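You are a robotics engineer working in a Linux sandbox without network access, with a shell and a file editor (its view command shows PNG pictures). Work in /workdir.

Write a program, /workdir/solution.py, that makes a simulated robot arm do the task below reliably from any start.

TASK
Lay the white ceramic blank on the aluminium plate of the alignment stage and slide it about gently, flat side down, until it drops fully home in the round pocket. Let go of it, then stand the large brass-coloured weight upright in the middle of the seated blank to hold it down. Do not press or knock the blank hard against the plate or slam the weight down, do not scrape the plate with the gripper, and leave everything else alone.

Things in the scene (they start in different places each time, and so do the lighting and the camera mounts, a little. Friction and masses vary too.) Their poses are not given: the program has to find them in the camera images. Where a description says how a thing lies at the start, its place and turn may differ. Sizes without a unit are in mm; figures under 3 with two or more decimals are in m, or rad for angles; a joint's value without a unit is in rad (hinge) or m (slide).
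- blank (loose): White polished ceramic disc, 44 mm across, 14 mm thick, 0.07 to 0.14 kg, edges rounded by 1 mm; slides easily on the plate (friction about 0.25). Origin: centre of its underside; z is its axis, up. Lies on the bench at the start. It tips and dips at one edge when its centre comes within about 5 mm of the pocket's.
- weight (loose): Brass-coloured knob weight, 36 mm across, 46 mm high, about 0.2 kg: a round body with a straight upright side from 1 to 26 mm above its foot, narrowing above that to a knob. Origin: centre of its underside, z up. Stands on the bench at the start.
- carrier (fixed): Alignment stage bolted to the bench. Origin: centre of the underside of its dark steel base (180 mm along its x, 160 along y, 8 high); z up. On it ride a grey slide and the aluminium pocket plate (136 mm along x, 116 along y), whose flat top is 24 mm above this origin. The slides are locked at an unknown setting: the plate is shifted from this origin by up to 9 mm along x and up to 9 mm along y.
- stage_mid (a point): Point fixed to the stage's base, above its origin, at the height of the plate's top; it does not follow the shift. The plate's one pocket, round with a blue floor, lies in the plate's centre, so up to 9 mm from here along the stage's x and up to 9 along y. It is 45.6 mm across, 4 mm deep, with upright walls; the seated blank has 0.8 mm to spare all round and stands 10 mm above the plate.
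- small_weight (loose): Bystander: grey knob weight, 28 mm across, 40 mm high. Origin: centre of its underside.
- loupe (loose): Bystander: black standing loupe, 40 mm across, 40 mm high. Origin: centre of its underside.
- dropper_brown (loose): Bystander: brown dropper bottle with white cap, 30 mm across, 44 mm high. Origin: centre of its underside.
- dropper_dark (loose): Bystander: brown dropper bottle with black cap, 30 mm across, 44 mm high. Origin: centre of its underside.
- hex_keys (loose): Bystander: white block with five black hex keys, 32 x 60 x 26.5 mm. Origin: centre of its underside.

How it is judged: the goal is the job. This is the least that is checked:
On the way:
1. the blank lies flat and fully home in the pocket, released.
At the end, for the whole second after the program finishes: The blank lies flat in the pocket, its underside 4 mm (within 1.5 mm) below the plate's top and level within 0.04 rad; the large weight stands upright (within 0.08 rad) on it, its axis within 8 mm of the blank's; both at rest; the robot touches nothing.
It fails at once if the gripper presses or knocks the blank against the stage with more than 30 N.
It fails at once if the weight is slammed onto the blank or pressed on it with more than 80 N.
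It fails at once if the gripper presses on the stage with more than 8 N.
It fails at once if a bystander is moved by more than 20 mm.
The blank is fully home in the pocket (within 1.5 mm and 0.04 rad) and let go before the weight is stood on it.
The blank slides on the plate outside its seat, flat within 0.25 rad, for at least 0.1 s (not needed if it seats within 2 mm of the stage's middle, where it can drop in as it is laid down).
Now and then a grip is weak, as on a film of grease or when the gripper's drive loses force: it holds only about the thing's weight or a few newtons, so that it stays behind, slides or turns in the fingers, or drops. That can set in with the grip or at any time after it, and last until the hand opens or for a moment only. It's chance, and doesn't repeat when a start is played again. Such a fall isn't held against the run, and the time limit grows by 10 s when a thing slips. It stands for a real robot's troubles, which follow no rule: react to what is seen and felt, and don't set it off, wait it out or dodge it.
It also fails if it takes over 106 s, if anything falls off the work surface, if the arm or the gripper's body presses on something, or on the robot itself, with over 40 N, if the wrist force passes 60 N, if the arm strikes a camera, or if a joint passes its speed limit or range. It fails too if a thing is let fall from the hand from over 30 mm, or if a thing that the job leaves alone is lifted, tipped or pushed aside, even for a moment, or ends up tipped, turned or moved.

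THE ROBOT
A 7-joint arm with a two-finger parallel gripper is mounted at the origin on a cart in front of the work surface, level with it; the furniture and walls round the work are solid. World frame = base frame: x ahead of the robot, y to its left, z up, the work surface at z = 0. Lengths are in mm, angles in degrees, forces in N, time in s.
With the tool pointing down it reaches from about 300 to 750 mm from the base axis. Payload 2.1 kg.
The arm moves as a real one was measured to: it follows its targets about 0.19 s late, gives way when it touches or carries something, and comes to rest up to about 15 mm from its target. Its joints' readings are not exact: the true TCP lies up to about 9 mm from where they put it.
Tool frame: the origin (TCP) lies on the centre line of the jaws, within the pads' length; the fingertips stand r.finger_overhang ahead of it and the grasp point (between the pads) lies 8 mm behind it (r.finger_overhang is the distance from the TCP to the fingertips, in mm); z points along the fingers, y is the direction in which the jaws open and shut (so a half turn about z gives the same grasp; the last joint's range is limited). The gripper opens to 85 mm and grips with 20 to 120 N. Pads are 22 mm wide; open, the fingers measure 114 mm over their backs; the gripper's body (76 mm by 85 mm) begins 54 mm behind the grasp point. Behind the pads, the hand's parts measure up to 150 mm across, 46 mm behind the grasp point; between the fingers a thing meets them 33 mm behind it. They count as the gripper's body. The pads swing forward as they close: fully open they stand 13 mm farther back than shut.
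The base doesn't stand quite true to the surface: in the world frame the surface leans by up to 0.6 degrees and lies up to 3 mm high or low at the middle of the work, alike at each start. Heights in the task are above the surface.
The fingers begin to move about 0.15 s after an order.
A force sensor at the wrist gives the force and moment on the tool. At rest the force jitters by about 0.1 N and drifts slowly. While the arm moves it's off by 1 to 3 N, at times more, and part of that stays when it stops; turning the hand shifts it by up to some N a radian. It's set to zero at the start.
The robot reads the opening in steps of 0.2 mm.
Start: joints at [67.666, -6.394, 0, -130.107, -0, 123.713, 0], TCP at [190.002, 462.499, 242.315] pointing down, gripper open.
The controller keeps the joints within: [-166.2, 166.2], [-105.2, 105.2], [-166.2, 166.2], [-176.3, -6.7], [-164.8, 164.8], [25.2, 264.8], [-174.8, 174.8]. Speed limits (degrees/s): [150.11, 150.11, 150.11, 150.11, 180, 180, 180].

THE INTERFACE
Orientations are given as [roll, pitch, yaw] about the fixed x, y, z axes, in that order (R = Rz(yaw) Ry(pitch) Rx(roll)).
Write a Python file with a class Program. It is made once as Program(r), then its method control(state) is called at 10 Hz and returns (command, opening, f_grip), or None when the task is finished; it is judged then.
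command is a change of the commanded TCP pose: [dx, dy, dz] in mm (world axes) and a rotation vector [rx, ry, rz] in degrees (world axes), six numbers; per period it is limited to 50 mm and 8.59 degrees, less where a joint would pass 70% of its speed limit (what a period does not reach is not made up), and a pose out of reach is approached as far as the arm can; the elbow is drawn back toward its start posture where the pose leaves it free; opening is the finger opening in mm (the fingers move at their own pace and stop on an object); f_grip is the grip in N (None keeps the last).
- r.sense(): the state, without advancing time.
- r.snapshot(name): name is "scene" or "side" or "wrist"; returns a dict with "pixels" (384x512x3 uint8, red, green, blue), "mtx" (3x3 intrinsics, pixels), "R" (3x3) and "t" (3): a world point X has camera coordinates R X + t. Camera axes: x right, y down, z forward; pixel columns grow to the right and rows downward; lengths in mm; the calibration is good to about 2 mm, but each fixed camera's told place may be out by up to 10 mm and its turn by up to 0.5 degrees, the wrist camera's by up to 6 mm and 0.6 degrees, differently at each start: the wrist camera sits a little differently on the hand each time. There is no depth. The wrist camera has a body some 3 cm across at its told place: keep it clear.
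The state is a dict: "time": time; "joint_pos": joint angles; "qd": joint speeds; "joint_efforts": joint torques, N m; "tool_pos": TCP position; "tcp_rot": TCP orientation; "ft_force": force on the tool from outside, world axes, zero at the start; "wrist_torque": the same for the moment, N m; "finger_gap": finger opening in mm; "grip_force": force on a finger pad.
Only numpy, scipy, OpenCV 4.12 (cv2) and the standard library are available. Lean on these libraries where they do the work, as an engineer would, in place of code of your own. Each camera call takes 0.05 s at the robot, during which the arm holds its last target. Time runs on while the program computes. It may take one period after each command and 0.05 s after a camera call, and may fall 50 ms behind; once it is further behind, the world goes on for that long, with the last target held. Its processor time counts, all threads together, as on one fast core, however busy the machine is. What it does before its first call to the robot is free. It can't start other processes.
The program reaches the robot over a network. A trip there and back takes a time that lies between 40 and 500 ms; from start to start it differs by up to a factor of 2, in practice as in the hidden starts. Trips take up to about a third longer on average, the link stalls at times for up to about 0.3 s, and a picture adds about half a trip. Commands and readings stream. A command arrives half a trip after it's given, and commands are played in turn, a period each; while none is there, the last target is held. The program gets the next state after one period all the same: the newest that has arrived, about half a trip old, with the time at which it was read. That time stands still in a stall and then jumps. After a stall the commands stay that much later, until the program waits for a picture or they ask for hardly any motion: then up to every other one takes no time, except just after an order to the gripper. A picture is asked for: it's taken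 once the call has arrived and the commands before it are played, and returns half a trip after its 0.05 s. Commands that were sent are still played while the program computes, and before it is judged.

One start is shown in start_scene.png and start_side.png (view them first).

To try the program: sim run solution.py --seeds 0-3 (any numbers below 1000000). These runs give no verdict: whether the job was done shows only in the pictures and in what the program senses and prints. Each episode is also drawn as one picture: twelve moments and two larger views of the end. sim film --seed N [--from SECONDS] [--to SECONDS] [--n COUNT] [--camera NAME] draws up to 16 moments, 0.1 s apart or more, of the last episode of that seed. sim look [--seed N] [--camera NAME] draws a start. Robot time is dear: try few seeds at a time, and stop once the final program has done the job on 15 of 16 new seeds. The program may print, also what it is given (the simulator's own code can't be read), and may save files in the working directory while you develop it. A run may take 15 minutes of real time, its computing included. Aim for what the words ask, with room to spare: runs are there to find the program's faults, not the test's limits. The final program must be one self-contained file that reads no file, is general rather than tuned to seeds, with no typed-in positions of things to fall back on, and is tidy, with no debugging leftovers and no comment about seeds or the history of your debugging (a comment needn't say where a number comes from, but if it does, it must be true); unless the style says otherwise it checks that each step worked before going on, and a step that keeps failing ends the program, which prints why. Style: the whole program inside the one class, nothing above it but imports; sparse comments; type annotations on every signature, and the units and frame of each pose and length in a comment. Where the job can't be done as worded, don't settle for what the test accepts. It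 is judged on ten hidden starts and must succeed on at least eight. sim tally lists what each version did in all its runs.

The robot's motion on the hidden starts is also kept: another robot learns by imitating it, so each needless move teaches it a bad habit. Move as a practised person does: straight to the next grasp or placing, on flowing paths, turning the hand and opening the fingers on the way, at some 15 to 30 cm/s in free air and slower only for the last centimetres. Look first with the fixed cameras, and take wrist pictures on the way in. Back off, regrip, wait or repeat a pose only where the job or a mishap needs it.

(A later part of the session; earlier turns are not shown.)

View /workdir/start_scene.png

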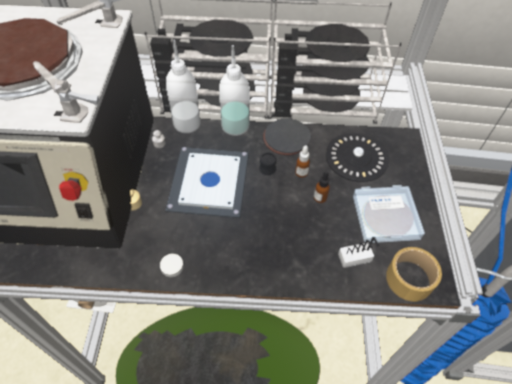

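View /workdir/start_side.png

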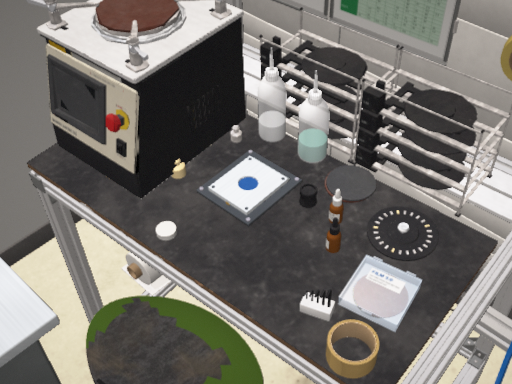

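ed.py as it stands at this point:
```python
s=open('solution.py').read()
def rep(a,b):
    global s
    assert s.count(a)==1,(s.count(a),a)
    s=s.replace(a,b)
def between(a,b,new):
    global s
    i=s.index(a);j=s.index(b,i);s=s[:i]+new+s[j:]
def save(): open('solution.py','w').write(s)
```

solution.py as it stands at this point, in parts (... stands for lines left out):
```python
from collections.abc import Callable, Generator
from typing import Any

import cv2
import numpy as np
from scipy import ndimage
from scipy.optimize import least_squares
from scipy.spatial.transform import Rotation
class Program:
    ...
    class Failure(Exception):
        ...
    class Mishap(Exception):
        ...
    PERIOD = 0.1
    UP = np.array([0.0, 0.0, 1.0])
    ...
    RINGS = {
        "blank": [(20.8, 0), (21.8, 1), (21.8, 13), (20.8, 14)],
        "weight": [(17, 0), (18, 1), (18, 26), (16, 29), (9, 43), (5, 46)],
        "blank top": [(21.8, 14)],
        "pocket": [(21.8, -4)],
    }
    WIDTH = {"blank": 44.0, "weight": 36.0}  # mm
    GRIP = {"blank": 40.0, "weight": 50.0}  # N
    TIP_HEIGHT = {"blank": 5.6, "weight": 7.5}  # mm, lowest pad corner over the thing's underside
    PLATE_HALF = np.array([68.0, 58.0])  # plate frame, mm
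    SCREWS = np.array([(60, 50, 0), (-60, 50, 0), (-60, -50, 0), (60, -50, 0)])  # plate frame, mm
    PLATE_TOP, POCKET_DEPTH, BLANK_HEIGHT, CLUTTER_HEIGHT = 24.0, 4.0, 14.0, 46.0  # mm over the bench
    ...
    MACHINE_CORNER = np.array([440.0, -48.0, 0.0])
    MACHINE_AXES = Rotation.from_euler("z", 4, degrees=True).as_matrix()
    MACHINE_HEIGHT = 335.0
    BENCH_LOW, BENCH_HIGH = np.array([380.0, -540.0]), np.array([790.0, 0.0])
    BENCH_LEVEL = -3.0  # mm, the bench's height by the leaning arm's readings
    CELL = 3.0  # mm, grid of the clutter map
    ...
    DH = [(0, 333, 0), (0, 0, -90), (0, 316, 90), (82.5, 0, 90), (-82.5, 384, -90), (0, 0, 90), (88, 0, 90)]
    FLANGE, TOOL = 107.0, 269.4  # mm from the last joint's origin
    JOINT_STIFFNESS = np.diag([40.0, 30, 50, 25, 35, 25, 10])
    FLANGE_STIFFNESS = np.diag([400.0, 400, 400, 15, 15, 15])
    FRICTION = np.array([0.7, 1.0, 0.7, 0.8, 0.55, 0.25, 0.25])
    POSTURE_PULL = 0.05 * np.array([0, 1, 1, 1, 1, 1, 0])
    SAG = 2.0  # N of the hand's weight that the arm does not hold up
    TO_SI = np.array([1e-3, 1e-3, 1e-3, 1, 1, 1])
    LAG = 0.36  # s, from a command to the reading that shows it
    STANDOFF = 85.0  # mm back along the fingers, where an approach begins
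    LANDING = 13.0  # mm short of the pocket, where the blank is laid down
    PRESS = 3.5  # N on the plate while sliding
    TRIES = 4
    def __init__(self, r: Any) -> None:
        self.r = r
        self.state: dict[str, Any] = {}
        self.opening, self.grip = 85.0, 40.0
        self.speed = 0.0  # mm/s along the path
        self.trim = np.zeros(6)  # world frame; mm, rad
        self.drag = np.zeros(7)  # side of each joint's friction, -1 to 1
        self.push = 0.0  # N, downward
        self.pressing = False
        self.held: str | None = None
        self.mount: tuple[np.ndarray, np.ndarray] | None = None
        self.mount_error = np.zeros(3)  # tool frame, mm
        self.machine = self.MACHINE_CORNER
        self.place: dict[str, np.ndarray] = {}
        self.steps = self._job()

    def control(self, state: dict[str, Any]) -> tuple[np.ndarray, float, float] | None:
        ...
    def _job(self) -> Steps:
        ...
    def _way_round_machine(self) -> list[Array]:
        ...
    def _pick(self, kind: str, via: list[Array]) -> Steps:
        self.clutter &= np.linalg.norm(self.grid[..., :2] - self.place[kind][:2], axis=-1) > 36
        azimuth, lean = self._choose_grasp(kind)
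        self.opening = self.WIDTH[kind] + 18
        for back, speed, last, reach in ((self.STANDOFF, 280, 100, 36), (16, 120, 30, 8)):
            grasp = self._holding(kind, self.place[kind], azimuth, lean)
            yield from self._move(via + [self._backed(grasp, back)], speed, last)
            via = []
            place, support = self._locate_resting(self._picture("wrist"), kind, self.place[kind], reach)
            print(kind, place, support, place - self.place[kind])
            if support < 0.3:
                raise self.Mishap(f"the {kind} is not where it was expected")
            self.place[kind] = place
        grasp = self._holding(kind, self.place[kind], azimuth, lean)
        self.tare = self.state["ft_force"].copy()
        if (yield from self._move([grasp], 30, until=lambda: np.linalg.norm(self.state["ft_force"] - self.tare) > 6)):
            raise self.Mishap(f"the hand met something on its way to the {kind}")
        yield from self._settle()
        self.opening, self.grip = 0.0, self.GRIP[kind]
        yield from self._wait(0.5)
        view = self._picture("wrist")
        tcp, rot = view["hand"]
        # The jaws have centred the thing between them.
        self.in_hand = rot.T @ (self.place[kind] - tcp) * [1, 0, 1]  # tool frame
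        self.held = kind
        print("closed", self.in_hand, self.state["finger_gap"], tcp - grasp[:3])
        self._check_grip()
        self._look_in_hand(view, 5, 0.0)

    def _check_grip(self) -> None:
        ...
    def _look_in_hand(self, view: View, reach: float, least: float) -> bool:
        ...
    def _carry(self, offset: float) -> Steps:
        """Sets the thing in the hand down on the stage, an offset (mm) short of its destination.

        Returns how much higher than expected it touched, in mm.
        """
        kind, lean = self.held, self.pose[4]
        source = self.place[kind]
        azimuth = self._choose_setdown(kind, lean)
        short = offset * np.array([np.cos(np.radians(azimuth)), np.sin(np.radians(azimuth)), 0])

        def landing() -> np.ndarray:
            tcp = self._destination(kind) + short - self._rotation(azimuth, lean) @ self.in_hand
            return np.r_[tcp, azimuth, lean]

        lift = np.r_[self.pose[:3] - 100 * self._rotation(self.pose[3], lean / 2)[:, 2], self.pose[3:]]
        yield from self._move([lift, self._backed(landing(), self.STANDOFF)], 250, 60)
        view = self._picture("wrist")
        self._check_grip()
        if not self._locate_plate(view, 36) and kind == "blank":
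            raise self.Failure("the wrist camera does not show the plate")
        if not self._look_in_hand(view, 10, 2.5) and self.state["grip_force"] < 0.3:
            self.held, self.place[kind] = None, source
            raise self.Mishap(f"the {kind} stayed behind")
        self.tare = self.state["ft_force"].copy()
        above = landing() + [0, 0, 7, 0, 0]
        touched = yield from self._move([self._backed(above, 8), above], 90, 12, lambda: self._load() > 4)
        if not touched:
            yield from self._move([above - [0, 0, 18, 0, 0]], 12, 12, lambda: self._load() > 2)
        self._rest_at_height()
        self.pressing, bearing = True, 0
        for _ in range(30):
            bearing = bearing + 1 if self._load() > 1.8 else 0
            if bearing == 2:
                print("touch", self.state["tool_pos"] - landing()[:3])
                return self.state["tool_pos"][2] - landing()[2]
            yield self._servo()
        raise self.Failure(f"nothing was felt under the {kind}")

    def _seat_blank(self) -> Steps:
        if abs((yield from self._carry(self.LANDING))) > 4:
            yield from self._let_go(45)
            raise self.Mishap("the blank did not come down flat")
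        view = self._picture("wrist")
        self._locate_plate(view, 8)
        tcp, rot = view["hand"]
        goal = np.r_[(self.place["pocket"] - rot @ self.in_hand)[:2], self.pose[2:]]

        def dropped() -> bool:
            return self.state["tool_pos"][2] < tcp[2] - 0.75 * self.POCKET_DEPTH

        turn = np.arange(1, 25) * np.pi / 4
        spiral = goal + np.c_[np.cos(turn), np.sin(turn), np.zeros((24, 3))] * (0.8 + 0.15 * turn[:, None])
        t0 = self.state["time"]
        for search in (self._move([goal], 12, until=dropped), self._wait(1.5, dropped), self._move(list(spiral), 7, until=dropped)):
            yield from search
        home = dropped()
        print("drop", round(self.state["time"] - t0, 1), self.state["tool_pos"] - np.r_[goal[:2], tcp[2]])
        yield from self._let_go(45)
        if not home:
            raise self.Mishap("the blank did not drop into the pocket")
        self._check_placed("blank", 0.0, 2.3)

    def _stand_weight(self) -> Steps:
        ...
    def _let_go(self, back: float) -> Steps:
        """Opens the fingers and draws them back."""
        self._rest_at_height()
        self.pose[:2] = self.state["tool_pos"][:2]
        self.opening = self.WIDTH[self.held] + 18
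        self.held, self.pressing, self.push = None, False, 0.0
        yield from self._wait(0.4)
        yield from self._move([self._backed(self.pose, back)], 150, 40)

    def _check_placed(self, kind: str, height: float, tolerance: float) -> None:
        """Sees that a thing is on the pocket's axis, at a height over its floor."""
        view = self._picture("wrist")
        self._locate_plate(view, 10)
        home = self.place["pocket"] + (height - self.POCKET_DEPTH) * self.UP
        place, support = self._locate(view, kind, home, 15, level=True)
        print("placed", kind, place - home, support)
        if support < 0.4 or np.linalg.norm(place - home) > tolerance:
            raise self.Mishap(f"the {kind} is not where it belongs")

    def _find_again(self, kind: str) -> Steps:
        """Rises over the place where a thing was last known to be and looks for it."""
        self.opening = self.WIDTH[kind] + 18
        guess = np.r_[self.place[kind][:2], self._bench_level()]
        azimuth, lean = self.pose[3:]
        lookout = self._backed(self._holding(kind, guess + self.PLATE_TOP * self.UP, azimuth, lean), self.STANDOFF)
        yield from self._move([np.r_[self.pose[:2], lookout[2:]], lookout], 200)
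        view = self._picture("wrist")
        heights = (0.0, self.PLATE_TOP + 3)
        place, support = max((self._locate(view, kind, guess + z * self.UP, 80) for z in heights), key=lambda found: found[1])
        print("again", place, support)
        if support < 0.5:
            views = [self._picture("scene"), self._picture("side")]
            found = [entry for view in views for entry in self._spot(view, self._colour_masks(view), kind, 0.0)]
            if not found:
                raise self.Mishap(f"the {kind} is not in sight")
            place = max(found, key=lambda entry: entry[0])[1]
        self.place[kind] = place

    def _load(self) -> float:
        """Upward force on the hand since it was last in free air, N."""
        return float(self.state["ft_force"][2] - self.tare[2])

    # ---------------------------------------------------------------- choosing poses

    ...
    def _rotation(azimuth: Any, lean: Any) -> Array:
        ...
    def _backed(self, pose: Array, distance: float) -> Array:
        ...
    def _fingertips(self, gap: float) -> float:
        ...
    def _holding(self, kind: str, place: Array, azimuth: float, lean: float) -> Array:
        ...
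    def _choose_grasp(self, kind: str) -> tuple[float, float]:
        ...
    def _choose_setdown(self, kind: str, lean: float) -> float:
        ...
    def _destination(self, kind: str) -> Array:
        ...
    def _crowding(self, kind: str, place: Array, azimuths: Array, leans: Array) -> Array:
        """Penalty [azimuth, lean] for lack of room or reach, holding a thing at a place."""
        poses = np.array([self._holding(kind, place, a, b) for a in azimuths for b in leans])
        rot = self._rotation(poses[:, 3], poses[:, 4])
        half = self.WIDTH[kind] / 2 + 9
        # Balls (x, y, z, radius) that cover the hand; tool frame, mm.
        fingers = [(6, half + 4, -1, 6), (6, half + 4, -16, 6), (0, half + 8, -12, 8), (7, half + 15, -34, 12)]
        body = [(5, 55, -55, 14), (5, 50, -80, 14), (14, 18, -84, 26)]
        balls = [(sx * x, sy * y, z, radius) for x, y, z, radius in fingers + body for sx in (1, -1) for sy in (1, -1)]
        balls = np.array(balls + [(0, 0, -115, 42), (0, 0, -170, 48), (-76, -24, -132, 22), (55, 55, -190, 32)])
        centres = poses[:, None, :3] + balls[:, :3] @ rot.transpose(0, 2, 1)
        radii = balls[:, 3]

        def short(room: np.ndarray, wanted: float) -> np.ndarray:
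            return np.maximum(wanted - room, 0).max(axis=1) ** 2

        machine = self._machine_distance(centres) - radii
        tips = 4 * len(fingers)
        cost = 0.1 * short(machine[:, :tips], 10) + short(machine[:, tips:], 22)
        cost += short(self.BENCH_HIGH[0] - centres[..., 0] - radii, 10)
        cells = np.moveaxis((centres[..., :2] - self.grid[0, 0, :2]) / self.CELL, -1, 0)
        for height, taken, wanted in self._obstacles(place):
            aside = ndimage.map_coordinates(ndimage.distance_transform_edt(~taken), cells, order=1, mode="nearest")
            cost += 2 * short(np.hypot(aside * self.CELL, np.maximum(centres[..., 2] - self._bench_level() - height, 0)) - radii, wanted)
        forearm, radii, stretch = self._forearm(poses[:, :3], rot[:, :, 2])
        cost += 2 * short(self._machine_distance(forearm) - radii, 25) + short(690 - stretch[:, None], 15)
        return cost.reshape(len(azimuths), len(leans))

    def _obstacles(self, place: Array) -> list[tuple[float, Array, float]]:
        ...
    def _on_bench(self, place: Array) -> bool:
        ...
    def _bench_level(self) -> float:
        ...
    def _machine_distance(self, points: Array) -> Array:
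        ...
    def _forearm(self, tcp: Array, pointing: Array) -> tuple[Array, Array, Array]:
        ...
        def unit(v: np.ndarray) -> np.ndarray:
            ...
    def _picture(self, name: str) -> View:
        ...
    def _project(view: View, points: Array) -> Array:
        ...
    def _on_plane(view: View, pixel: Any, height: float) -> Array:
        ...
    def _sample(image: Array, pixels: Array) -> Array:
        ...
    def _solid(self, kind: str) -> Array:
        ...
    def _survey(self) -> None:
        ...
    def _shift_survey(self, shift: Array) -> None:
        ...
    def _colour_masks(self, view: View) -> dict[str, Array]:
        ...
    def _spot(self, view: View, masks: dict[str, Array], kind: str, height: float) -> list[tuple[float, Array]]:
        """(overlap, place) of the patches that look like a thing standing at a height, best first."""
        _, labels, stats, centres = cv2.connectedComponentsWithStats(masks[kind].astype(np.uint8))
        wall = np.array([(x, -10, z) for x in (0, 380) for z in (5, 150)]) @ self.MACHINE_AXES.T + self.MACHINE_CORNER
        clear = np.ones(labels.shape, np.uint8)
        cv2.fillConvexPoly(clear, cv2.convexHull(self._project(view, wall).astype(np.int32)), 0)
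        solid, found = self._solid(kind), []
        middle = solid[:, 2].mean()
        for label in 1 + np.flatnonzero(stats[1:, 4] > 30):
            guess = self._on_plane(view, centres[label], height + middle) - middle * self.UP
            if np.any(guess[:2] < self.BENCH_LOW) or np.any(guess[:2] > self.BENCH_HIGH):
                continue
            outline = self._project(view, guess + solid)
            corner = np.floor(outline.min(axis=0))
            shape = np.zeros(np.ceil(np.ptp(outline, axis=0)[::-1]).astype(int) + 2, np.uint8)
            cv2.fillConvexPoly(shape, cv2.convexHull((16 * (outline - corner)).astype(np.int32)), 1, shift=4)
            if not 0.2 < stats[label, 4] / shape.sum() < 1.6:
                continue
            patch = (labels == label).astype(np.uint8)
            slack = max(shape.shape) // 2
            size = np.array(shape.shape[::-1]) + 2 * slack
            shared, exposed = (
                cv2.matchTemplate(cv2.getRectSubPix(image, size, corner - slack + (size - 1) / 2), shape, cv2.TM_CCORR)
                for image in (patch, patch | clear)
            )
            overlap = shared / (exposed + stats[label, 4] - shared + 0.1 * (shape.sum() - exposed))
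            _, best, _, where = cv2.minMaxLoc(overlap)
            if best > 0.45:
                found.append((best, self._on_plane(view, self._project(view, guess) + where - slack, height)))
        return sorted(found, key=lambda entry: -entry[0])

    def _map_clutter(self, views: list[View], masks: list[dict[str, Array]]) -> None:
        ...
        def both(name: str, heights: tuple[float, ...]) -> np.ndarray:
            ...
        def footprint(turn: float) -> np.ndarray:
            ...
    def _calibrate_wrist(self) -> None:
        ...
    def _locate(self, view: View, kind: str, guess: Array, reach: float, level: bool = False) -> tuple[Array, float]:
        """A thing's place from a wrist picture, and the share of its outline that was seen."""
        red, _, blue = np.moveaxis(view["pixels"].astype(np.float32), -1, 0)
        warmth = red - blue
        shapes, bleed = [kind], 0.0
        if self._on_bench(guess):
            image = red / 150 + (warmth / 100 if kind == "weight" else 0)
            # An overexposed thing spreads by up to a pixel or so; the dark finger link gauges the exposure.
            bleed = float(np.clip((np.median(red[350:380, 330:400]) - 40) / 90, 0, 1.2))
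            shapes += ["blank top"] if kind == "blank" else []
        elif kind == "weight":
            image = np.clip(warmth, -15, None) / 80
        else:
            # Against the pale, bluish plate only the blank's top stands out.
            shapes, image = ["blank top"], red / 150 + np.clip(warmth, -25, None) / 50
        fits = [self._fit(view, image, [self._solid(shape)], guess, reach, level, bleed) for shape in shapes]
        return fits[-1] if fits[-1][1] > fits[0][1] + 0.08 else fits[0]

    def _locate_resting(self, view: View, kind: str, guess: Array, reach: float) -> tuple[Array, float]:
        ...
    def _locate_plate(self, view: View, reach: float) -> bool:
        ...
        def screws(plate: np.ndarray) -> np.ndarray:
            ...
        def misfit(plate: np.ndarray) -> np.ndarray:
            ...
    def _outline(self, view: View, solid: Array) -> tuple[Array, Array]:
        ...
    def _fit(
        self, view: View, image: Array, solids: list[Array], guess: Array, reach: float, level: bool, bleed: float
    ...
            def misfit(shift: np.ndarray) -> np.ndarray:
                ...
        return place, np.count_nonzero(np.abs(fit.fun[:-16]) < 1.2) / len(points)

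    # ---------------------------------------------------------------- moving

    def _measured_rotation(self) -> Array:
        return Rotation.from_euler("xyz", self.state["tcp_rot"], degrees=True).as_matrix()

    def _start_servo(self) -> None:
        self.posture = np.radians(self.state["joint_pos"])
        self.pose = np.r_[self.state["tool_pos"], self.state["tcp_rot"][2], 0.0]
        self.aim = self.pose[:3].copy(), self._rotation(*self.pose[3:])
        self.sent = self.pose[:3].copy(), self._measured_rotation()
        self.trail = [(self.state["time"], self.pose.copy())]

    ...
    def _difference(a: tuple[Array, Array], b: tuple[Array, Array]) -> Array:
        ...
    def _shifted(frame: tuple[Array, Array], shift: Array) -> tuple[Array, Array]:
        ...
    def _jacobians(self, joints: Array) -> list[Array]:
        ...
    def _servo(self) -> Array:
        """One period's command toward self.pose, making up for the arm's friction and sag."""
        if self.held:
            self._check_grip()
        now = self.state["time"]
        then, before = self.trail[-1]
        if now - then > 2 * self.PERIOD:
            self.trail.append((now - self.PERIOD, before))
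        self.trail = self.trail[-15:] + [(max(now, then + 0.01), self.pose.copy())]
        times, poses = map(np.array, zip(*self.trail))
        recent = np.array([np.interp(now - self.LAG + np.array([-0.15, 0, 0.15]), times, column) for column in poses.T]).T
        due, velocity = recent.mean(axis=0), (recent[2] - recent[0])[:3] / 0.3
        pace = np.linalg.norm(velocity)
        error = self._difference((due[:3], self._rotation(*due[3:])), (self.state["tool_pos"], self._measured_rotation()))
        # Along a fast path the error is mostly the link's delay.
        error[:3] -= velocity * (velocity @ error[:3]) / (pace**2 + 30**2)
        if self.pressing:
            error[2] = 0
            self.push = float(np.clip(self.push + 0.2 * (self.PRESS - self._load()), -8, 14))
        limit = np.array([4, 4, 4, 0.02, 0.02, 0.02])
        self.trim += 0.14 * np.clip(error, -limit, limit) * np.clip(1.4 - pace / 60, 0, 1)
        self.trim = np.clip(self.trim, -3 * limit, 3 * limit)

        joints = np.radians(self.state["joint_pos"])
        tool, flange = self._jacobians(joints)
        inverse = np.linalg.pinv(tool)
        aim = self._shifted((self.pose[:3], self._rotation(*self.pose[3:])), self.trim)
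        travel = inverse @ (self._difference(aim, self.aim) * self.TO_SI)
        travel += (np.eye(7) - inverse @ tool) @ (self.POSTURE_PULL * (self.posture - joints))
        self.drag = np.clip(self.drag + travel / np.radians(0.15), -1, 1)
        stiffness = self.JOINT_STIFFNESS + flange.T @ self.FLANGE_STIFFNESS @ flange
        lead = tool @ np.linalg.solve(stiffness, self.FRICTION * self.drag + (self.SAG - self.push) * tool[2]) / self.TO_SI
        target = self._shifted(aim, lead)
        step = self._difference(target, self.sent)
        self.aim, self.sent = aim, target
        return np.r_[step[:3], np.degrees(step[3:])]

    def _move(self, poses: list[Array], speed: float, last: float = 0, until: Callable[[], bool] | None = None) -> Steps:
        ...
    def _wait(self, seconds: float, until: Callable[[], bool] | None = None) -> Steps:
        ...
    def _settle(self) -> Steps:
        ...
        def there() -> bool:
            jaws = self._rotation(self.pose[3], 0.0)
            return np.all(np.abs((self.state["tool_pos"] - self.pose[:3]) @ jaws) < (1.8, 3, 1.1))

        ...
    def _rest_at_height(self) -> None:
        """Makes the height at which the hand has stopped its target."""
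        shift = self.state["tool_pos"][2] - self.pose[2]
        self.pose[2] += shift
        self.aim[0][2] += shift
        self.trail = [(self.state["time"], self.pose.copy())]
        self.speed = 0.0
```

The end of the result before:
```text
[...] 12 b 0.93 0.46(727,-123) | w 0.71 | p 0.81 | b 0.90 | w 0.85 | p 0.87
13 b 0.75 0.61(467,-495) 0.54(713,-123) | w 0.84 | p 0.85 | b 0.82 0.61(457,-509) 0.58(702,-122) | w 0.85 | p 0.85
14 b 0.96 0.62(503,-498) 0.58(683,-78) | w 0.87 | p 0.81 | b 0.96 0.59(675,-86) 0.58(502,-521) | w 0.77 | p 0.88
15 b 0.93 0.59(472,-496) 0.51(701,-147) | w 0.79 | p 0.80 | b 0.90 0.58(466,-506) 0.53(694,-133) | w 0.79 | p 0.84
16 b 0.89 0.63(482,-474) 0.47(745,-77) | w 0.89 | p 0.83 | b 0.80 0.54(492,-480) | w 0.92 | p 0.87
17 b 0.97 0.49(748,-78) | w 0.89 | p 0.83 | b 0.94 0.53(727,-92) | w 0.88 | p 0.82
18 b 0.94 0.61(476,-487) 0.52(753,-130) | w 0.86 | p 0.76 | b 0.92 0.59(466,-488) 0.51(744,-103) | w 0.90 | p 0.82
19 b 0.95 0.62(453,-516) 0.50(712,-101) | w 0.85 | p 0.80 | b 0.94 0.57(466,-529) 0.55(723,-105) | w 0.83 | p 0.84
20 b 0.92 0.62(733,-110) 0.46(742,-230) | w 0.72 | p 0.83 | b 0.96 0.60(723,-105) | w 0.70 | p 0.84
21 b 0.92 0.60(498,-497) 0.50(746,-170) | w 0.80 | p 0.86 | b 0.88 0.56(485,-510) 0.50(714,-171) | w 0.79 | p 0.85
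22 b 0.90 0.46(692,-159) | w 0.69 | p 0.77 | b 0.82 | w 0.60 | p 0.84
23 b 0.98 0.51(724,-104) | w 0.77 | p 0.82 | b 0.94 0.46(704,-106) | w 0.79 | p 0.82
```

```bash
cd /workdir; python3 - <<'E'
from ed import *
import ed,re
ed.s=ed.s.replace("self.WIDTH[kind] + 18","self.OPEN").replace("self.WIDTH[self.held] + 18","self.OPEN")
rep("half = self.WIDTH[kind] / 2 + 9","half = self.OPEN / 2")
rep("    TRIES = 4\n","    OPEN = 62.0  # mm between the pads, round either thing\n    TRIES = 4\n")
rep("            if best > 0.45:\n","""            # In the open, other pale things overlap the blank's outline by more than half too.
            if best > (0.66 if kind == "blank" and self._machine_distance(guess) > 25 else 0.45):
""")
rep('''            if support < 0.3:
''','''            if support < (0.3 if self._machine_distance(place) > 10 else 0.2):
''')
rep('''        return fits[-1] if fits[-1][1] > fits[0][1] + 0.08 else fits[0]
''','''        place, support = fits[-1] if fits[-1][1] > fits[0][1] + 0.08 else fits[0]
        # A round thing of another size fits too, but at a height where this one cannot be.
        plausible = -10 < place[2] - self._bench_level() < (16 if self._on_bench(guess) else np.inf)
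        return place, support * plausible
''')
between('''        self.tare = self.state["ft_force"].copy()
        above''',"        self._rest_at_height()\n        self.pressing, b",'''        self._zero_force()
        above = landing() + [0, 0, 7, 0, 0]
        if not (yield from self._move([self._backed(above, 8), above], 90, 12, lambda: self._load() > 4)):
            self._zero_force()
        if kind == "weight":
            yield from self._wait(1.5, lambda: self._load() > 2 or np.linalg.norm(self._offset()[:2]) < 2)
        yield from self._move([above - [0, 0, 18, 0, 0]], 12, 12, lambda: self._load() > 2)
''')
rep("self._load() > 1.8","self._load() > 2.2")
rep('''        self.tare = self.state["ft_force"].copy()
        if (yield''','''        self._zero_force()
        if (yield''')
rep('''    def _load(self)''','''    def _zero_force(self) -> None:
        self.tare = np.median(self.forces, axis=0)

    def _load(self)''')
rep('''        now = self.state["time"]
        then''','''        self.forces.append(self.state["ft_force"])
        now = self.state["time"]
        then''')
rep("from collections.abc","from collections import deque\nfrom collections.abc")
rep("        self.pressing = False\n        self.held:","        self.pressing = False\n        self.forces: deque[np.ndarray] = deque(maxlen=7)\n        self.tare = np.zeros(3)\n        self.held:")
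rep('''np.abs((self.state["tool_pos"] - self.pose[:3]) @ jaws)''','np.abs(self._offset() @ jaws)')
rep('''        shift = self.state["tool_pos"][2] - self.pose[2]''','        shift = self._offset()[2]')
rep('''    def _start_servo(''','''    def _offset(self) -> Array:
        """From the wanted to the measured TCP; world frame, mm."""
        return self.state["tool_pos"] - self.pose[:3]

    def _start_servo(''')
rep('''        t0 = self.state["time"]\n''','')
ed.s=re.sub(r'\n *print\((kind, place|"(closed|  in hand|touch|drop|placed|again|grasp|mount|plate|plate unseen)").*','',ed.s)
rep('''            raise self.Mishap(f"the {kind} is not where it belongs")
''','''            raise self.Mishap(f"the {kind} is not where it belongs")
        print(f"The {kind} is in place, {np.linalg.norm(place - home):.1f} mm from the pocket's axis.")
''')
save()
E
grep -n "print(" solution.py; awk 'length>120{print FNR": "length}' solution.py; cat solution.py
```

```text
100:            print(f"Stopped: {why}")
119:                    print(f"{self.state['time']:.1f} s: {why}")
124:        print("Done: the blank is home and the weight stands on it.")
258:        print(f"The {kind} is in place, {np.linalg.norm(place - home):.1f} mm from the pocket's axis.")
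511:        def footprint(turn: float) -> np.ndarray:
515:        self.plate_turn = max(np.radians(np.arange(0, 180, 4)), key=lambda turn: np.count_nonzero(footprint(turn) & bright))
516:        self.plate = footprint(self.plate_turn)
228: 132
269: 126
347: 137
462: 124
515: 124
531: 121
708: 122
711: 122
729: 123
735: 121
from collections import deque
from collections.abc import Callable, Generator
from typing import Any

import cv2
import numpy as np
from scipy import ndimage
from scipy.optimize import least_squares
from scipy.spatial.transform import Rotation


class Program:
    """Slides the blank into the stage's pocket and stands the brass weight on it.

    Lengths are in mm, forces in N, times in s and places in the world frame, unless noted.
    A pose is the TCP's [x, y, z, azimuth, lean] (world frame; mm, degrees): the jaw axis is
    level, and the hand leans from the vertical toward the azimuth, its camera on the upper side.
    A thing's place is the centre of its underside; the pocket's is the centre of its rim.
    """

    Array = np.ndarray
    View = dict[str, Any]
    Steps = Generator[np.ndarray, None, Any]

    class Failure(Exception):
        """Ends the program."""

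    class Mishap(Exception):
        """Spoils one try; the hand is empty."""

    PERIOD = 0.1
    UP = np.array([0.0, 0.0, 1.0])

    # Outlines of the round things as (radius, height) rings, in mm from their origins.
    RINGS = {
        "blank": [(20.8, 0), (21.8, 1), (21.8, 13), (20.8, 14)],
        "weight": [(17, 0), (18, 1), (18, 26), (16, 29), (9, 43), (5, 46)],
        "blank top": [(21.8, 14)],
        "pocket": [(21.8, -4)],
    }
    WIDTH = {"blank": 44.0, "weight": 36.0}  # mm
    GRIP = {"blank": 40.0, "weight": 50.0}  # N
    TIP_HEIGHT = {"blank": 5.6, "weight": 7.5}  # mm, lowest pad corner over the thing's underside
    PLATE_HALF = np.array([68.0, 58.0])  # plate frame, mm
    SCREWS = np.array([(60, 50, 0), (-60, 50, 0), (-60, -50, 0), (60, -50, 0)])  # plate frame, mm
    PLATE_TOP, POCKET_DEPTH, BLANK_HEIGHT, CLUTTER_HEIGHT = 24.0, 4.0, 14.0, 46.0  # mm over the bench

    # The cell's fixed furniture (world frame, mm): the lapping machine's front right corner, the
    # direction of its side wall and its height, and the part of the bench that is free to work on.
    MACHINE_CORNER = np.array([440.0, -48.0, 0.0])
    MACHINE_AXES = Rotation.from_euler("z", 4, degrees=True).as_matrix()
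    MACHINE_HEIGHT = 335.0
    BENCH_LOW, BENCH_HIGH = np.array([380.0, -540.0]), np.array([790.0, 0.0])
    BENCH_LEVEL = -3.0  # mm, the bench's height by the leaning arm's readings
    CELL = 3.0  # mm, grid of the clutter map

    # The arm: modified DH rows (a mm, d mm, alpha degrees), joint and flange stiffness (SI units),
    # joint friction (N m), and the pull per period of each joint back to the start posture.
    DH = [(0, 333, 0), (0, 0, -90), (0, 316, 90), (82.5, 0, 90), (-82.5, 384, -90), (0, 0, 90), (88, 0, 90)]
    FLANGE, TOOL = 107.0, 269.4  # mm from the last joint's origin
    JOINT_STIFFNESS = np.diag([40.0, 30, 50, 25, 35, 25, 10])
    FLANGE_STIFFNESS = np.diag([400.0, 400, 400, 15, 15, 15])
    FRICTION = np.array([0.7, 1.0, 0.7, 0.8, 0.55, 0.25, 0.25])
    POSTURE_PULL = 0.05 * np.array([0, 1, 1, 1, 1, 1, 0])
    SAG = 2.0  # N of the hand's weight that the arm does not hold up
    TO_SI = np.array([1e-3, 1e-3, 1e-3, 1, 1, 1])
    LAG = 0.36  # s, from a command to the reading that shows it

    STANDOFF = 85.0  # mm back along the fingers, where an approach begins
    LANDING = 13.0  # mm short of the pocket, where the blank is laid down
    PRESS = 3.5  # N on the plate while sliding
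    OPEN = 62.0  # mm between the pads, round either thing
    TRIES = 4

    def __init__(self, r: Any) -> None:
        self.r = r
        self.state: dict[str, Any] = {}
        self.opening, self.grip = 85.0, 40.0
        self.speed = 0.0  # mm/s along the path
        self.trim = np.zeros(6)  # world frame; mm, rad
        self.drag = np.zeros(7)  # side of each joint's friction, -1 to 1
        self.push = 0.0  # N, downward
        self.pressing = False
        self.forces: deque[np.ndarray] = deque(maxlen=7)
        self.tare = np.zeros(3)
        self.held: str | None = None
        self.mount: tuple[np.ndarray, np.ndarray] | None = None
        self.mount_error = np.zeros(3)  # tool frame, mm
        self.machine = self.MACHINE_CORNER
        self.place: dict[str, np.ndarray] = {}
        self.steps = self._job()

    def control(self, state: dict[str, Any]) -> tuple[np.ndarray, float, float] | None:
        self.state = state
        try:
            return next(self.steps), self.opening, self.grip
        except StopIteration:
            return None
        except self.Failure as why:
            print(f"Stopped: {why}")
            return None

    # ---------------------------------------------------------------- the job

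    def _job(self) -> Steps:
        self._start_servo()
        self._survey()
        self._calibrate_wrist()
        via = self._way_round_machine()
        for kind, put in (("blank", self._seat_blank), ("weight", self._stand_weight)):
            for attempt in range(self.TRIES):
                try:
                    if attempt:
                        yield from self._find_again(kind)
                    yield from self._pick(kind, via)
                    yield from put()
                    break
                except self.Mishap as why:
                    print(f"{self.state['time']:.1f} s: {why}")
                    via = []
            else:
                raise self.Failure(f"the {kind} is not in place after {self.TRIES} tries")
            via = [self._backed(self.pose, 45)]
        print("Done: the blank is home and the weight stands on it.")

    def _way_round_machine(self) -> list[Array]:
        """Poses that take the hand from its start past the machine's front."""
        x, y, _ = self.MACHINE_CORNER
        return [np.array([x - 125, y + 170, 235, 0, 0]), np.array([x - 100, y - 140, 190, -85, 35])]

    def _pick(self, kind: str, via: list[Array]) -> Steps:
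        self.clutter &= np.linalg.norm(self.grid[..., :2] - self.place[kind][:2], axis=-1) > 36
        azimuth, lean = self._choose_grasp(kind)
        self.opening = self.OPEN
        for back, speed, last, reach in ((self.STANDOFF, 280, 100, 36), (16, 120, 30, 8)):
            grasp = self._holding(kind, self.place[kind], azimuth, lean)
            yield from self._move(via + [self._backed(grasp, back)], speed, last)
            via = []
            place, support = self._locate_resting(self._picture("wrist"), kind, self.place[kind], reach)
            if support < (0.3 if self._machine_distance(place) > 10 else 0.2):
                raise self.Mishap(f"the {kind} is not where it was expected")
            self.place[kind] = place
        grasp = self._holding(kind, self.place[kind], azimuth, lean)
        self._zero_force()
        if (yield from self._move([grasp], 30, until=lambda: np.linalg.norm(self.state["ft_force"] - self.tare) > 6)):
            raise self.Mishap(f"the hand met something on its way to the {kind}")
        yield from self._settle()
        self.opening, self.grip = 0.0, self.GRIP[kind]
        yield from self._wait(0.5)
        view = self._picture("wrist")
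        tcp, rot = view["hand"]
        # The jaws have centred the thing between them.
        self.in_hand = rot.T @ (self.place[kind] - tcp) * [1, 0, 1]  # tool frame
        self.held = kind
        self._check_grip()
        self._look_in_hand(view, 5, 0.0)

    def _check_grip(self) -> None:
        """Notes where the thing in the hand is, as long as it is there."""
        kind = self.held
        if self.state["finger_gap"] < self.WIDTH[kind] - 9:
            self.held, self.pressing, self.push = None, False, 0.0
            raise self.Mishap(f"the {kind} slipped from the fingers")
        self.place[kind] = self.state["tool_pos"] + self._measured_rotation() @ self.in_hand

    def _look_in_hand(self, view: View, reach: float, least: float) -> bool:
        """Takes over how the thing sits in the hand if it differs by more than least (mm); False if unseen."""
        tcp, rot = view["hand"]
        place, support = self._locate(view, self.held, tcp + rot @ self.in_hand, reach)
        seen = rot.T @ (place - tcp)
        if support > 0.58 and np.linalg.norm(seen - self.in_hand) > least:
            self.in_hand = seen
        return support > 0.4

    def _carry(self, offset: float) -> Steps:
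        """Sets the thing in the hand down on the stage, an offset (mm) short of its destination.

        Returns how much higher than expected it touched, in mm.
        """
        kind, lean = self.held, self.pose[4]
        source = self.place[kind]
        azimuth = self._choose_setdown(kind, lean)
        short = offset * np.array([np.cos(np.radians(azimuth)), np.sin(np.radians(azimuth)), 0])

        def landing() -> np.ndarray:
            tcp = self._destination(kind) + short - self._rotation(azimuth, lean) @ self.in_hand
            return np.r_[tcp, azimuth, lean]

        lift = np.r_[self.pose[:3] - 100 * self._rotation(self.pose[3], lean / 2)[:, 2], self.pose[3:]]
        yield from self._move([lift, self._backed(landing(), self.STANDOFF)], 250, 60)
        view = self._picture("wrist")
        self._check_grip()
        if not self._locate_plate(view, 36) and kind == "blank":
            raise self.Failure("the wrist camera does not show the plate")
        if not self._look_in_hand(view, 10, 2.5) and self.state["grip_force"] < 0.3:
            self.held, self.place[kind] = None, source
            raise self.Mishap(f"the {kind} stayed behind")
        self._zero_force()
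        above = landing() + [0, 0, 7, 0, 0]
        if not (yield from self._move([self._backed(above, 8), above], 90, 12, lambda: self._load() > 4)):
            self._zero_force()
        if kind == "weight":
            yield from self._wait(1.5, lambda: self._load() > 2 or np.linalg.norm(self._offset()[:2]) < 2)
        yield from self._move([above - [0, 0, 18, 0, 0]], 12, 12, lambda: self._load() > 2)
        self._rest_at_height()
        self.pressing, bearing = True, 0
        for _ in range(30):
            bearing = bearing + 1 if self._load() > 2.2 else 0
            if bearing == 2:
                return self.state["tool_pos"][2] - landing()[2]
            yield self._servo()
        raise self.Failure(f"nothing was felt under the {kind}")

    def _seat_blank(self) -> Steps:
        if abs((yield from self._carry(self.LANDING))) > 4:
            yield from self._let_go(45)
            raise self.Mishap("the blank did not come down flat")
        view = self._picture("wrist")
        self._locate_plate(view, 8)
        tcp, rot = view["hand"]
        goal = np.r_[(self.place["pocket"] - rot @ self.in_hand)[:2], self.pose[2:]]

        def dropped() -> bool:
            return self.state["tool_pos"][2] < tcp[2] - 0.75 * self.POCKET_DEPTH

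        turn = np.arange(1, 25) * np.pi / 4
        spiral = goal + np.c_[np.cos(turn), np.sin(turn), np.zeros((24, 3))] * (0.8 + 0.15 * turn[:, None])
        for search in (self._move([goal], 12, until=dropped), self._wait(1.5, dropped), self._move(list(spiral), 7, until=dropped)):
            yield from search
        home = dropped()
        yield from self._let_go(45)
        if not home:
            raise self.Mishap("the blank did not drop into the pocket")
        self._check_placed("blank", 0.0, 2.3)

    def _stand_weight(self) -> Steps:
        yield from self._carry(0.0)
        yield from self._let_go(70)
        self._check_placed("weight", self.BLANK_HEIGHT, 5.5)

    def _let_go(self, back: float) -> Steps:
        """Opens the fingers and draws them back."""
        self._rest_at_height()
        self.pose[:2] = self.state["tool_pos"][:2]
        self.opening = self.OPEN
        self.held, self.pressing, self.push = None, False, 0.0
        yield from self._wait(0.4)
        yield from self._move([self._backed(self.pose, back)], 150, 40)

    def _check_placed(self, kind: str, height: float, tolerance: float) -> None:
        """Sees that a thing is on the pocket's axis, at a height over its floor."""
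        view = self._picture("wrist")
        self._locate_plate(view, 10)
        home = self.place["pocket"] + (height - self.POCKET_DEPTH) * self.UP
        place, support = self._locate(view, kind, home, 15, level=True)
        if support < 0.4 or np.linalg.norm(place - home) > tolerance:
            raise self.Mishap(f"the {kind} is not where it belongs")
        print(f"The {kind} is in place, {np.linalg.norm(place - home):.1f} mm from the pocket's axis.")

    def _find_again(self, kind: str) -> Steps:
        """Rises over the place where a thing was last known to be and looks for it."""
        self.opening = self.OPEN
        guess = np.r_[self.place[kind][:2], self._bench_level()]
        azimuth, lean = self.pose[3:]
        lookout = self._backed(self._holding(kind, guess + self.PLATE_TOP * self.UP, azimuth, lean), self.STANDOFF)
        yield from self._move([np.r_[self.pose[:2], lookout[2:]], lookout], 200)
        view = self._picture("wrist")
        heights = (0.0, self.PLATE_TOP + 3)
        place, support = max((self._locate(view, kind, guess + z * self.UP, 80) for z in heights), key=lambda found: found[1])
        if support < 0.5:
            views = [self._picture("scene"), self._picture("side")]
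            found = [entry for view in views for entry in self._spot(view, self._colour_masks(view), kind, 0.0)]
            if not found:
                raise self.Mishap(f"the {kind} is not in sight")
            place = max(found, key=lambda entry: entry[0])[1]
        self.place[kind] = place

    def _zero_force(self) -> None:
        self.tare = np.median(self.forces, axis=0)

    def _load(self) -> float:
        """Upward force on the hand since it was last in free air, N."""
        return float(self.state["ft_force"][2] - self.tare[2])

    # ---------------------------------------------------------------- choosing poses

    @staticmethod
    def _rotation(azimuth: Any, lean: Any) -> Array:
        """Tool axes in the world frame, for angles in degrees."""
        angles = np.stack(np.broadcast_arrays(180.0, lean, azimuth), axis=-1)
        return Rotation.from_euler("xyz", angles, degrees=True).as_matrix()

    def _backed(self, pose: Array, distance: float) -> Array:
        return np.r_[pose[:3] - distance * self._rotation(*pose[3:])[:, 2], pose[3:]]

    def _fingertips(self, gap: float) -> float:
        """Reach of the fingertips past the TCP at an opening, mm."""
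< truncated lines 315-528 >
...tprint(turn: float) -> np.ndarray:
            local = offsets @ Rotation.from_euler("z", turn).as_matrix()[:2, :2]
            return np.all(np.abs(local) < self.PLATE_HALF, axis=-1)

        self.plate_turn = max(np.radians(np.arange(0, 180, 4)), key=lambda turn: np.count_nonzero(footprint(turn) & bright))
        self.plate = footprint(self.plate_turn)
        from_plate = ndimage.distance_transform_edt(~self.plate) * self.CELL
        self.stage = from_plate < 30
        tall = both("any", (10.0, 20.0)) & (from_plate > 36) & (self._machine_distance(self.grid) > 10)
        self.clutter = ndimage.binary_opening(tall, np.ones((3, 3)))

    def _calibrate_wrist(self) -> None:
        """Measures where the wrist camera really sits, from the dark faces of the open pads."""
        view = self._picture("wrist")
        tcp, rot = self.state["tool_pos"], self._measured_rotation()
        gap = self.state["finger_gap"]
        tip = self._fingertips(85.0)
        arc = np.linspace(0, np.pi / 2, 6)
        edge = [(6.5 + 4.5 * np.cos(a), tip - 4.5 + 4.5 * np.sin(a)) for a in arc] + [(11, tip - 37.5)]
        pads = [
            np.array([(sx * x, side * (gap / 2 + (1.3 if sx < 0 else 0)), z) for x, z in edge for sx in (1, -1)]) @ rot.T
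            for side in (1, -1)
        ]
        darkness = -np.log(view["pixels"].mean(axis=2) + 15)
        seen, support = self._fit(view, darkness, pads, tcp, 10, False, 0.0)
        if support < 0.4:
            raise self.Failure("the wrist camera does not show the fingers")
        self.mount = rot.T @ (view["eye"] - tcp), rot.T @ view["R"].T  # as told; tool frame
        self.mount_error = rot.T @ (tcp - seen)

    def _locate(self, view: View, kind: str, guess: Array, reach: float, level: bool = False) -> tuple[Array, float]:
        """A thing's place from a wrist picture, and the share of its outline that was seen."""
        red, _, blue = np.moveaxis(view["pixels"].astype(np.float32), -1, 0)
        warmth = red - blue
        shapes, bleed = [kind], 0.0
        if self._on_bench(guess):
            image = red / 150 + (warmth / 100 if kind == "weight" else 0)
            # An overexposed thing spreads by up to a pixel or so; the dark finger link gauges the exposure.
            bleed = float(np.clip((np.median(red[350:380, 330:400]) - 40) / 90, 0, 1.2))
            shapes += ["blank top"] if kind == "blank" else []
        elif kind == "weight":
            image = np.clip(warmth, -15, None) / 80
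        else:
            # Against the pale, bluish plate only the blank's top stands out.
            shapes, image = ["blank top"], red / 150 + np.clip(warmth, -25, None) / 50
        fits = [self._fit(view, image, [self._solid(shape)], guess, reach, level, bleed) for shape in shapes]
        place, support = fits[-1] if fits[-1][1] > fits[0][1] + 0.08 else fits[0]
        # A round thing of another size fits too, but at a height where this one cannot be.
        plausible = -10 < place[2] - self._bench_level() < (16 if self._on_bench(guess) else np.inf)
        return place, support * plausible

    def _locate_resting(self, view: View, kind: str, guess: Array, reach: float) -> tuple[Array, float]:
        """As _locate; a thing that rests on the plate takes its height from the plate's screws."""
        if self._on_bench(guess):
            guess = np.r_[guess[:2], self._bench_level()]
        place, support = self._locate(view, kind, guess, reach)
        offset = Rotation.from_euler("z", -self.plate_turn).apply(place - self.place["pocket"])
        if np.any(np.abs(offset[:2]) > self.PLATE_HALF):
            return place, support
        self._locate_plate(view, 36)
        height = self.place["pocket"][2]
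        if kind == "weight" and np.linalg.norm(offset[:2]) < self.WIDTH["blank"] / 2:
            height = self._destination(kind)[2]
        elif kind == "blank" and np.linalg.norm(offset[:2]) < 5:
            height -= self.POCKET_DEPTH / 2
        return self._locate(view, kind, self._on_plane(view, self._project(view, place), height), 6, level=True)

    def _locate_plate(self, view: View, reach: float) -> bool:
        """Fixes the pocket's place from the plate's corner screws, and moves the survey with it; False if unseen."""
        def screws(plate: np.ndarray) -> np.ndarray:
            return plate[:3] + Rotation.from_euler("z", plate[3]).apply(self.SCREWS)

        step = 0.25  # mm
        x, y = np.meshgrid(*2 * [np.arange(-6.5, 6.6, step)])
        head = np.clip(2 * (np.hypot(x, y) - 3.6), 0, 1).astype(np.float32)
        span = np.arange(-reach - 6.5, reach + 6.6, step)
        patch = np.stack(np.meshgrid(span, span, [0.0]), axis=-1)[:, :, 0]
        guess = np.r_[self.place["pocket"], self.plate_turn]
        red = view["pixels"][..., 0].astype(np.float32)
        seen, pixels = [], []
        for index, screw in enumerate(screws(guess)):
            flat = cv2.remap(red, self._project(view, screw + patch).astype(np.float32), None, cv2.INTER_LINEAR)
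            _, likeness, _, where = cv2.minMaxLoc(cv2.matchTemplate(flat, head, cv2.TM_CCOEFF_NORMED))
            if likeness > 0.85:
                seen.append(index)
                pixels.append(self._project(view, screw + np.r_[np.array(where) * step - reach, 0]))
        if len(seen) < 2:
            return False

        def misfit(plate: np.ndarray) -> np.ndarray:
            return np.r_[(self._project(view, screws(plate)[seen]) - pixels).ravel(), 0.05 * (plate[2] - guess[2])]

        plate = least_squares(misfit, guess, loss="soft_l1")
        shift = plate.x[:3] - guess[:3]
        if np.abs(plate.fun).max() > 4 or abs(shift[2]) > 12:
            return False
        self.plate_turn = plate.x[3]
        self._shift_survey(shift)
        return True

    def _outline(self, view: View, solid: Array) -> tuple[Array, Array]:
        """Evenly spread points on a convex solid's silhouette, and their outward image normals."""
        pixels = self._project(view, solid)
        hull = cv2.convexHull(pixels.astype(np.float32), returnPoints=False)[:, 0]
        hull = np.r_[hull, hull[0]]
        edges = np.diff(pixels[hull], axis=0)
        run = np.r_[0, np.cumsum(np.linalg.norm(edges, axis=1))]
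        at = np.linspace(0, run[-1], 90, endpoint=False)
        points = np.stack([np.interp(at, run, column) for column in solid[hull].T], axis=1)
        normals = edges[np.searchsorted(run, at, side="right") - 1, ::-1] * [1, -1]
        return points, normals / np.linalg.norm(normals, axis=1, keepdims=True)

    def _fit(
        self, view: View, image: Array, solids: list[Array], guess: Array, reach: float, level: bool, bleed: float
    ) -> tuple[Array, float]:
        """Shifts solids, bright in the image, on to their edges, within reach (mm); level keeps the height."""
        image = cv2.GaussianBlur(image.astype(np.float32), (0, 0), 0.8)
        points, normals = map(np.vstack, zip(*(self._outline(view, guess + solid) for solid in solids)))
        points -= guess
        scale = view["mtx"][0, 0] / np.linalg.norm(guess - view["eye"])  # pixels per mm
        span = np.arange(-reach, reach + 0.1, max(reach / 22, 2 / scale))
        trials = guess + np.stack(np.meshgrid(span, span, [0.0]), axis=-1).reshape(-1, 3)
        free = np.array([1, 1, 0 if level else 1])
        if not level:
            line = (guess - view["eye"]) / np.linalg.norm(guess - view["eye"])
            trials = np.vstack([trials - 3 * line, trials + 3 * line])
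        pixels = self._project(view, trials[:, None] + points[::3])
        width = max(2.5, 0.7 * (span[1] - span[0]) * scale) * normals[::3]
        contrast = self._sample(image, pixels - width) - self._sample(image, pixels + width)
        place = trials[np.clip(contrast, -0.1, 0.25).sum(axis=1).argmax()]
        for window in (6, 4, 3, 2):
            pixels = self._project(view, place + points)
            offsets = np.arange(-window - 1, window + 1.1, 0.25)
            profile = self._sample(image, pixels[:, None] + offsets[:, None] * normals[:, None])
            fall = profile[:, :-8] - profile[:, 8:]
            peak = fall.argmax(axis=1)
            good = (fall.max(axis=1) > 0.06) & (peak > 0) & (peak < fall.shape[1] - 1)
            if good.sum() < 10:
                return guess, 0.0
            edges = (pixels + (offsets[4 + peak, None] - bleed) * normals)[good]

            def misfit(shift: np.ndarray) -> np.ndarray:
                across = (self._project(view, guess + shift * free + points[good]) - edges) * normals[good]
                return np.r_[across.sum(axis=1), np.full(16, 0.1 * shift[2])]

            fit = least_squares(misfit, place - guess, loss="cauchy", f_scale=window / 5, ftol=1e-4)
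            place = guess + fit.x * free
        return place, np.count_nonzero(np.abs(fit.fun[:-16]) < 1.2) / len(points)

    # ---------------------------------------------------------------- moving

    def _measured_rotation(self) -> Array:
        return Rotation.from_euler("xyz", self.state["tcp_rot"], degrees=True).as_matrix()

    def _offset(self) -> Array:
        """From the wanted to the measured TCP; world frame, mm."""
        return self.state["tool_pos"] - self.pose[:3]

    def _start_servo(self) -> None:
        self.posture = np.radians(self.state["joint_pos"])
        self.pose = np.r_[self.state["tool_pos"], self.state["tcp_rot"][2], 0.0]
        self.aim = self.pose[:3].copy(), self._rotation(*self.pose[3:])
        self.sent = self.pose[:3].copy(), self._measured_rotation()
        self.trail = [(self.state["time"], self.pose.copy())]

    @staticmethod
    def _difference(a: tuple[Array, Array], b: tuple[Array, Array]) -> Array:
        """From (position, rotation) b to a; world frame; mm, rad."""
        return np.r_[a[0] - b[0], Rotation.from_matrix(a[1] @ b[1].T).as_rotvec()]

    @staticmethod
    def _shifted(frame: tuple[Array, Array], shift: Array) -> tuple[Array, Array]:
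        return frame[0] + shift[:3], Rotation.from_rotvec(shift[3:]).as_matrix() @ frame[1]

    def _jacobians(self, joints: Array) -> list[Array]:
        """Jacobians of the TCP and of the flange; SI units."""
        origin, rot, links = np.zeros(3), np.eye(3), []
        for (a, d, alpha), angle in zip(self.DH, joints):
            origin = origin + a * rot[:, 0]
            rot = rot @ Rotation.from_euler("XZ", [np.radians(alpha), angle]).as_matrix()
            origin = origin + d * rot[:, 2]
            links.append((origin, rot[:, 2]))
        origins, axes = map(np.array, zip(*links))
        ends = [origin + length * rot[:, 2] for length in (self.TOOL, self.FLANGE)]
        return [np.c_[np.cross(axes, end - origins) / 1000, axes].T for end in ends]

    def _servo(self) -> Array:
        """One period's command toward self.pose, making up for the arm's friction and sag."""
        if self.held:
            self._check_grip()
        self.forces.append(self.state["ft_force"])
        now = self.state["time"]
        then, before = self.trail[-1]
        if now - then > 2 * self.PERIOD:
            self.trail.append((now - self.PERIOD, before))
        self.trail = self.trail[-15:] + [(max(now, then + 0.01), self.pose.copy())]
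        times, poses = map(np.array, zip(*self.trail))
        recent = np.array([np.interp(now - self.LAG + np.array([-0.15, 0, 0.15]), times, column) for column in poses.T]).T
        due, velocity = recent.mean(axis=0), (recent[2] - recent[0])[:3] / 0.3
        pace = np.linalg.norm(velocity)
        error = self._difference((due[:3], self._rotation(*due[3:])), (self.state["tool_pos"], self._measured_rotation()))
        # Along a fast path the error is mostly the link's delay.
        error[:3] -= velocity * (velocity @ error[:3]) / (pace**2 + 30**2)
        if self.pressing:
            error[2] = 0
            self.push = float(np.clip(self.push + 0.2 * (self.PRESS - self._load()), -8, 14))
        limit = np.array([4, 4, 4, 0.02, 0.02, 0.02])
        self.trim += 0.14 * np.clip(error, -limit, limit) * np.clip(1.4 - pace / 60, 0, 1)
        self.trim = np.clip(self.trim, -3 * limit, 3 * limit)

        joints = np.radians(self.state["joint_pos"])
        tool, flange = self._jacobians(joints)
        inverse = np.linalg.pinv(tool)
        aim = self._shifted((self.pose[:3], self._rotation(*self.pose[3:])), self.trim)
        travel = inverse @ (self._difference(aim, self.aim) * self.TO_SI)
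        travel += (np.eye(7) - inverse @ tool) @ (self.POSTURE_PULL * (self.posture - joints))
        self.drag = np.clip(self.drag + travel / np.radians(0.15), -1, 1)
        stiffness = self.JOINT_STIFFNESS + flange.T @ self.FLANGE_STIFFNESS @ flange
        lead = tool @ np.linalg.solve(stiffness, self.FRICTION * self.drag + (self.SAG - self.push) * tool[2]) / self.TO_SI
        target = self._shifted(aim, lead)
        step = self._difference(target, self.sent)
        self.aim, self.sent = aim, target
        return np.r_[step[:3], np.degrees(step[3:])]

    def _move(self, poses: list[Array], speed: float, last: float = 0, until: Callable[[], bool] | None = None) -> Steps:
        """Follows a rounded path through poses, ending at the speed last (mm/s); True if until() cut it short."""
        path = np.array([self.pose, *poses])
        for _ in range(4):
            cuts = np.stack([0.75 * path[:-1] + 0.25 * path[1:], 0.25 * path[:-1] + 0.75 * path[1:]], axis=1)
            path = np.vstack([path[0], cuts.reshape(-1, 5), path[-1]])
        run = np.r_[0, np.cumsum(np.linalg.norm(np.diff(path, axis=0) * [1, 1, 1, 2.5, 3.5], axis=1))]
        done = 0.0
        while done < run[-1]:
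            if until and until():
                self.speed = 0.0
                return True
            braking = np.sqrt(last**2 + 2 * min(1.5 * speed, 350) * (run[-1] - done))
            self.speed = min(max(speed, self.speed - 60), self.speed + 60, braking)
            done += self.speed * self.PERIOD
            self.pose = np.array([np.interp(done, run, column) for column in path.T])
            yield self._servo()
        self.speed = min(self.speed, last)
        return False

    def _wait(self, seconds: float, until: Callable[[], bool] | None = None) -> Steps:
        for _ in range(round(seconds / self.PERIOD)):
            if until and until():
                return True
            yield self._servo()
        return False

    def _settle(self) -> Steps:
        """Holds the pose until the hand has come to it."""
        def there() -> bool:
            jaws = self._rotation(self.pose[3], 0.0)
            return np.all(np.abs(self._offset() @ jaws) < (1.8, 3, 1.1))

        yield from self._wait(0.2)
        yield from self._wait(2.0, there)

    def _rest_at_height(self) -> None:
        """Makes the height at which the hand has stopped its target."""
        shift = self._offset()[2]
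        self.pose[2] += shift
        self.aim[0][2] += shift
        self.trail = [(self.state["time"], self.pose.copy())]
        self.speed = 0.0
```

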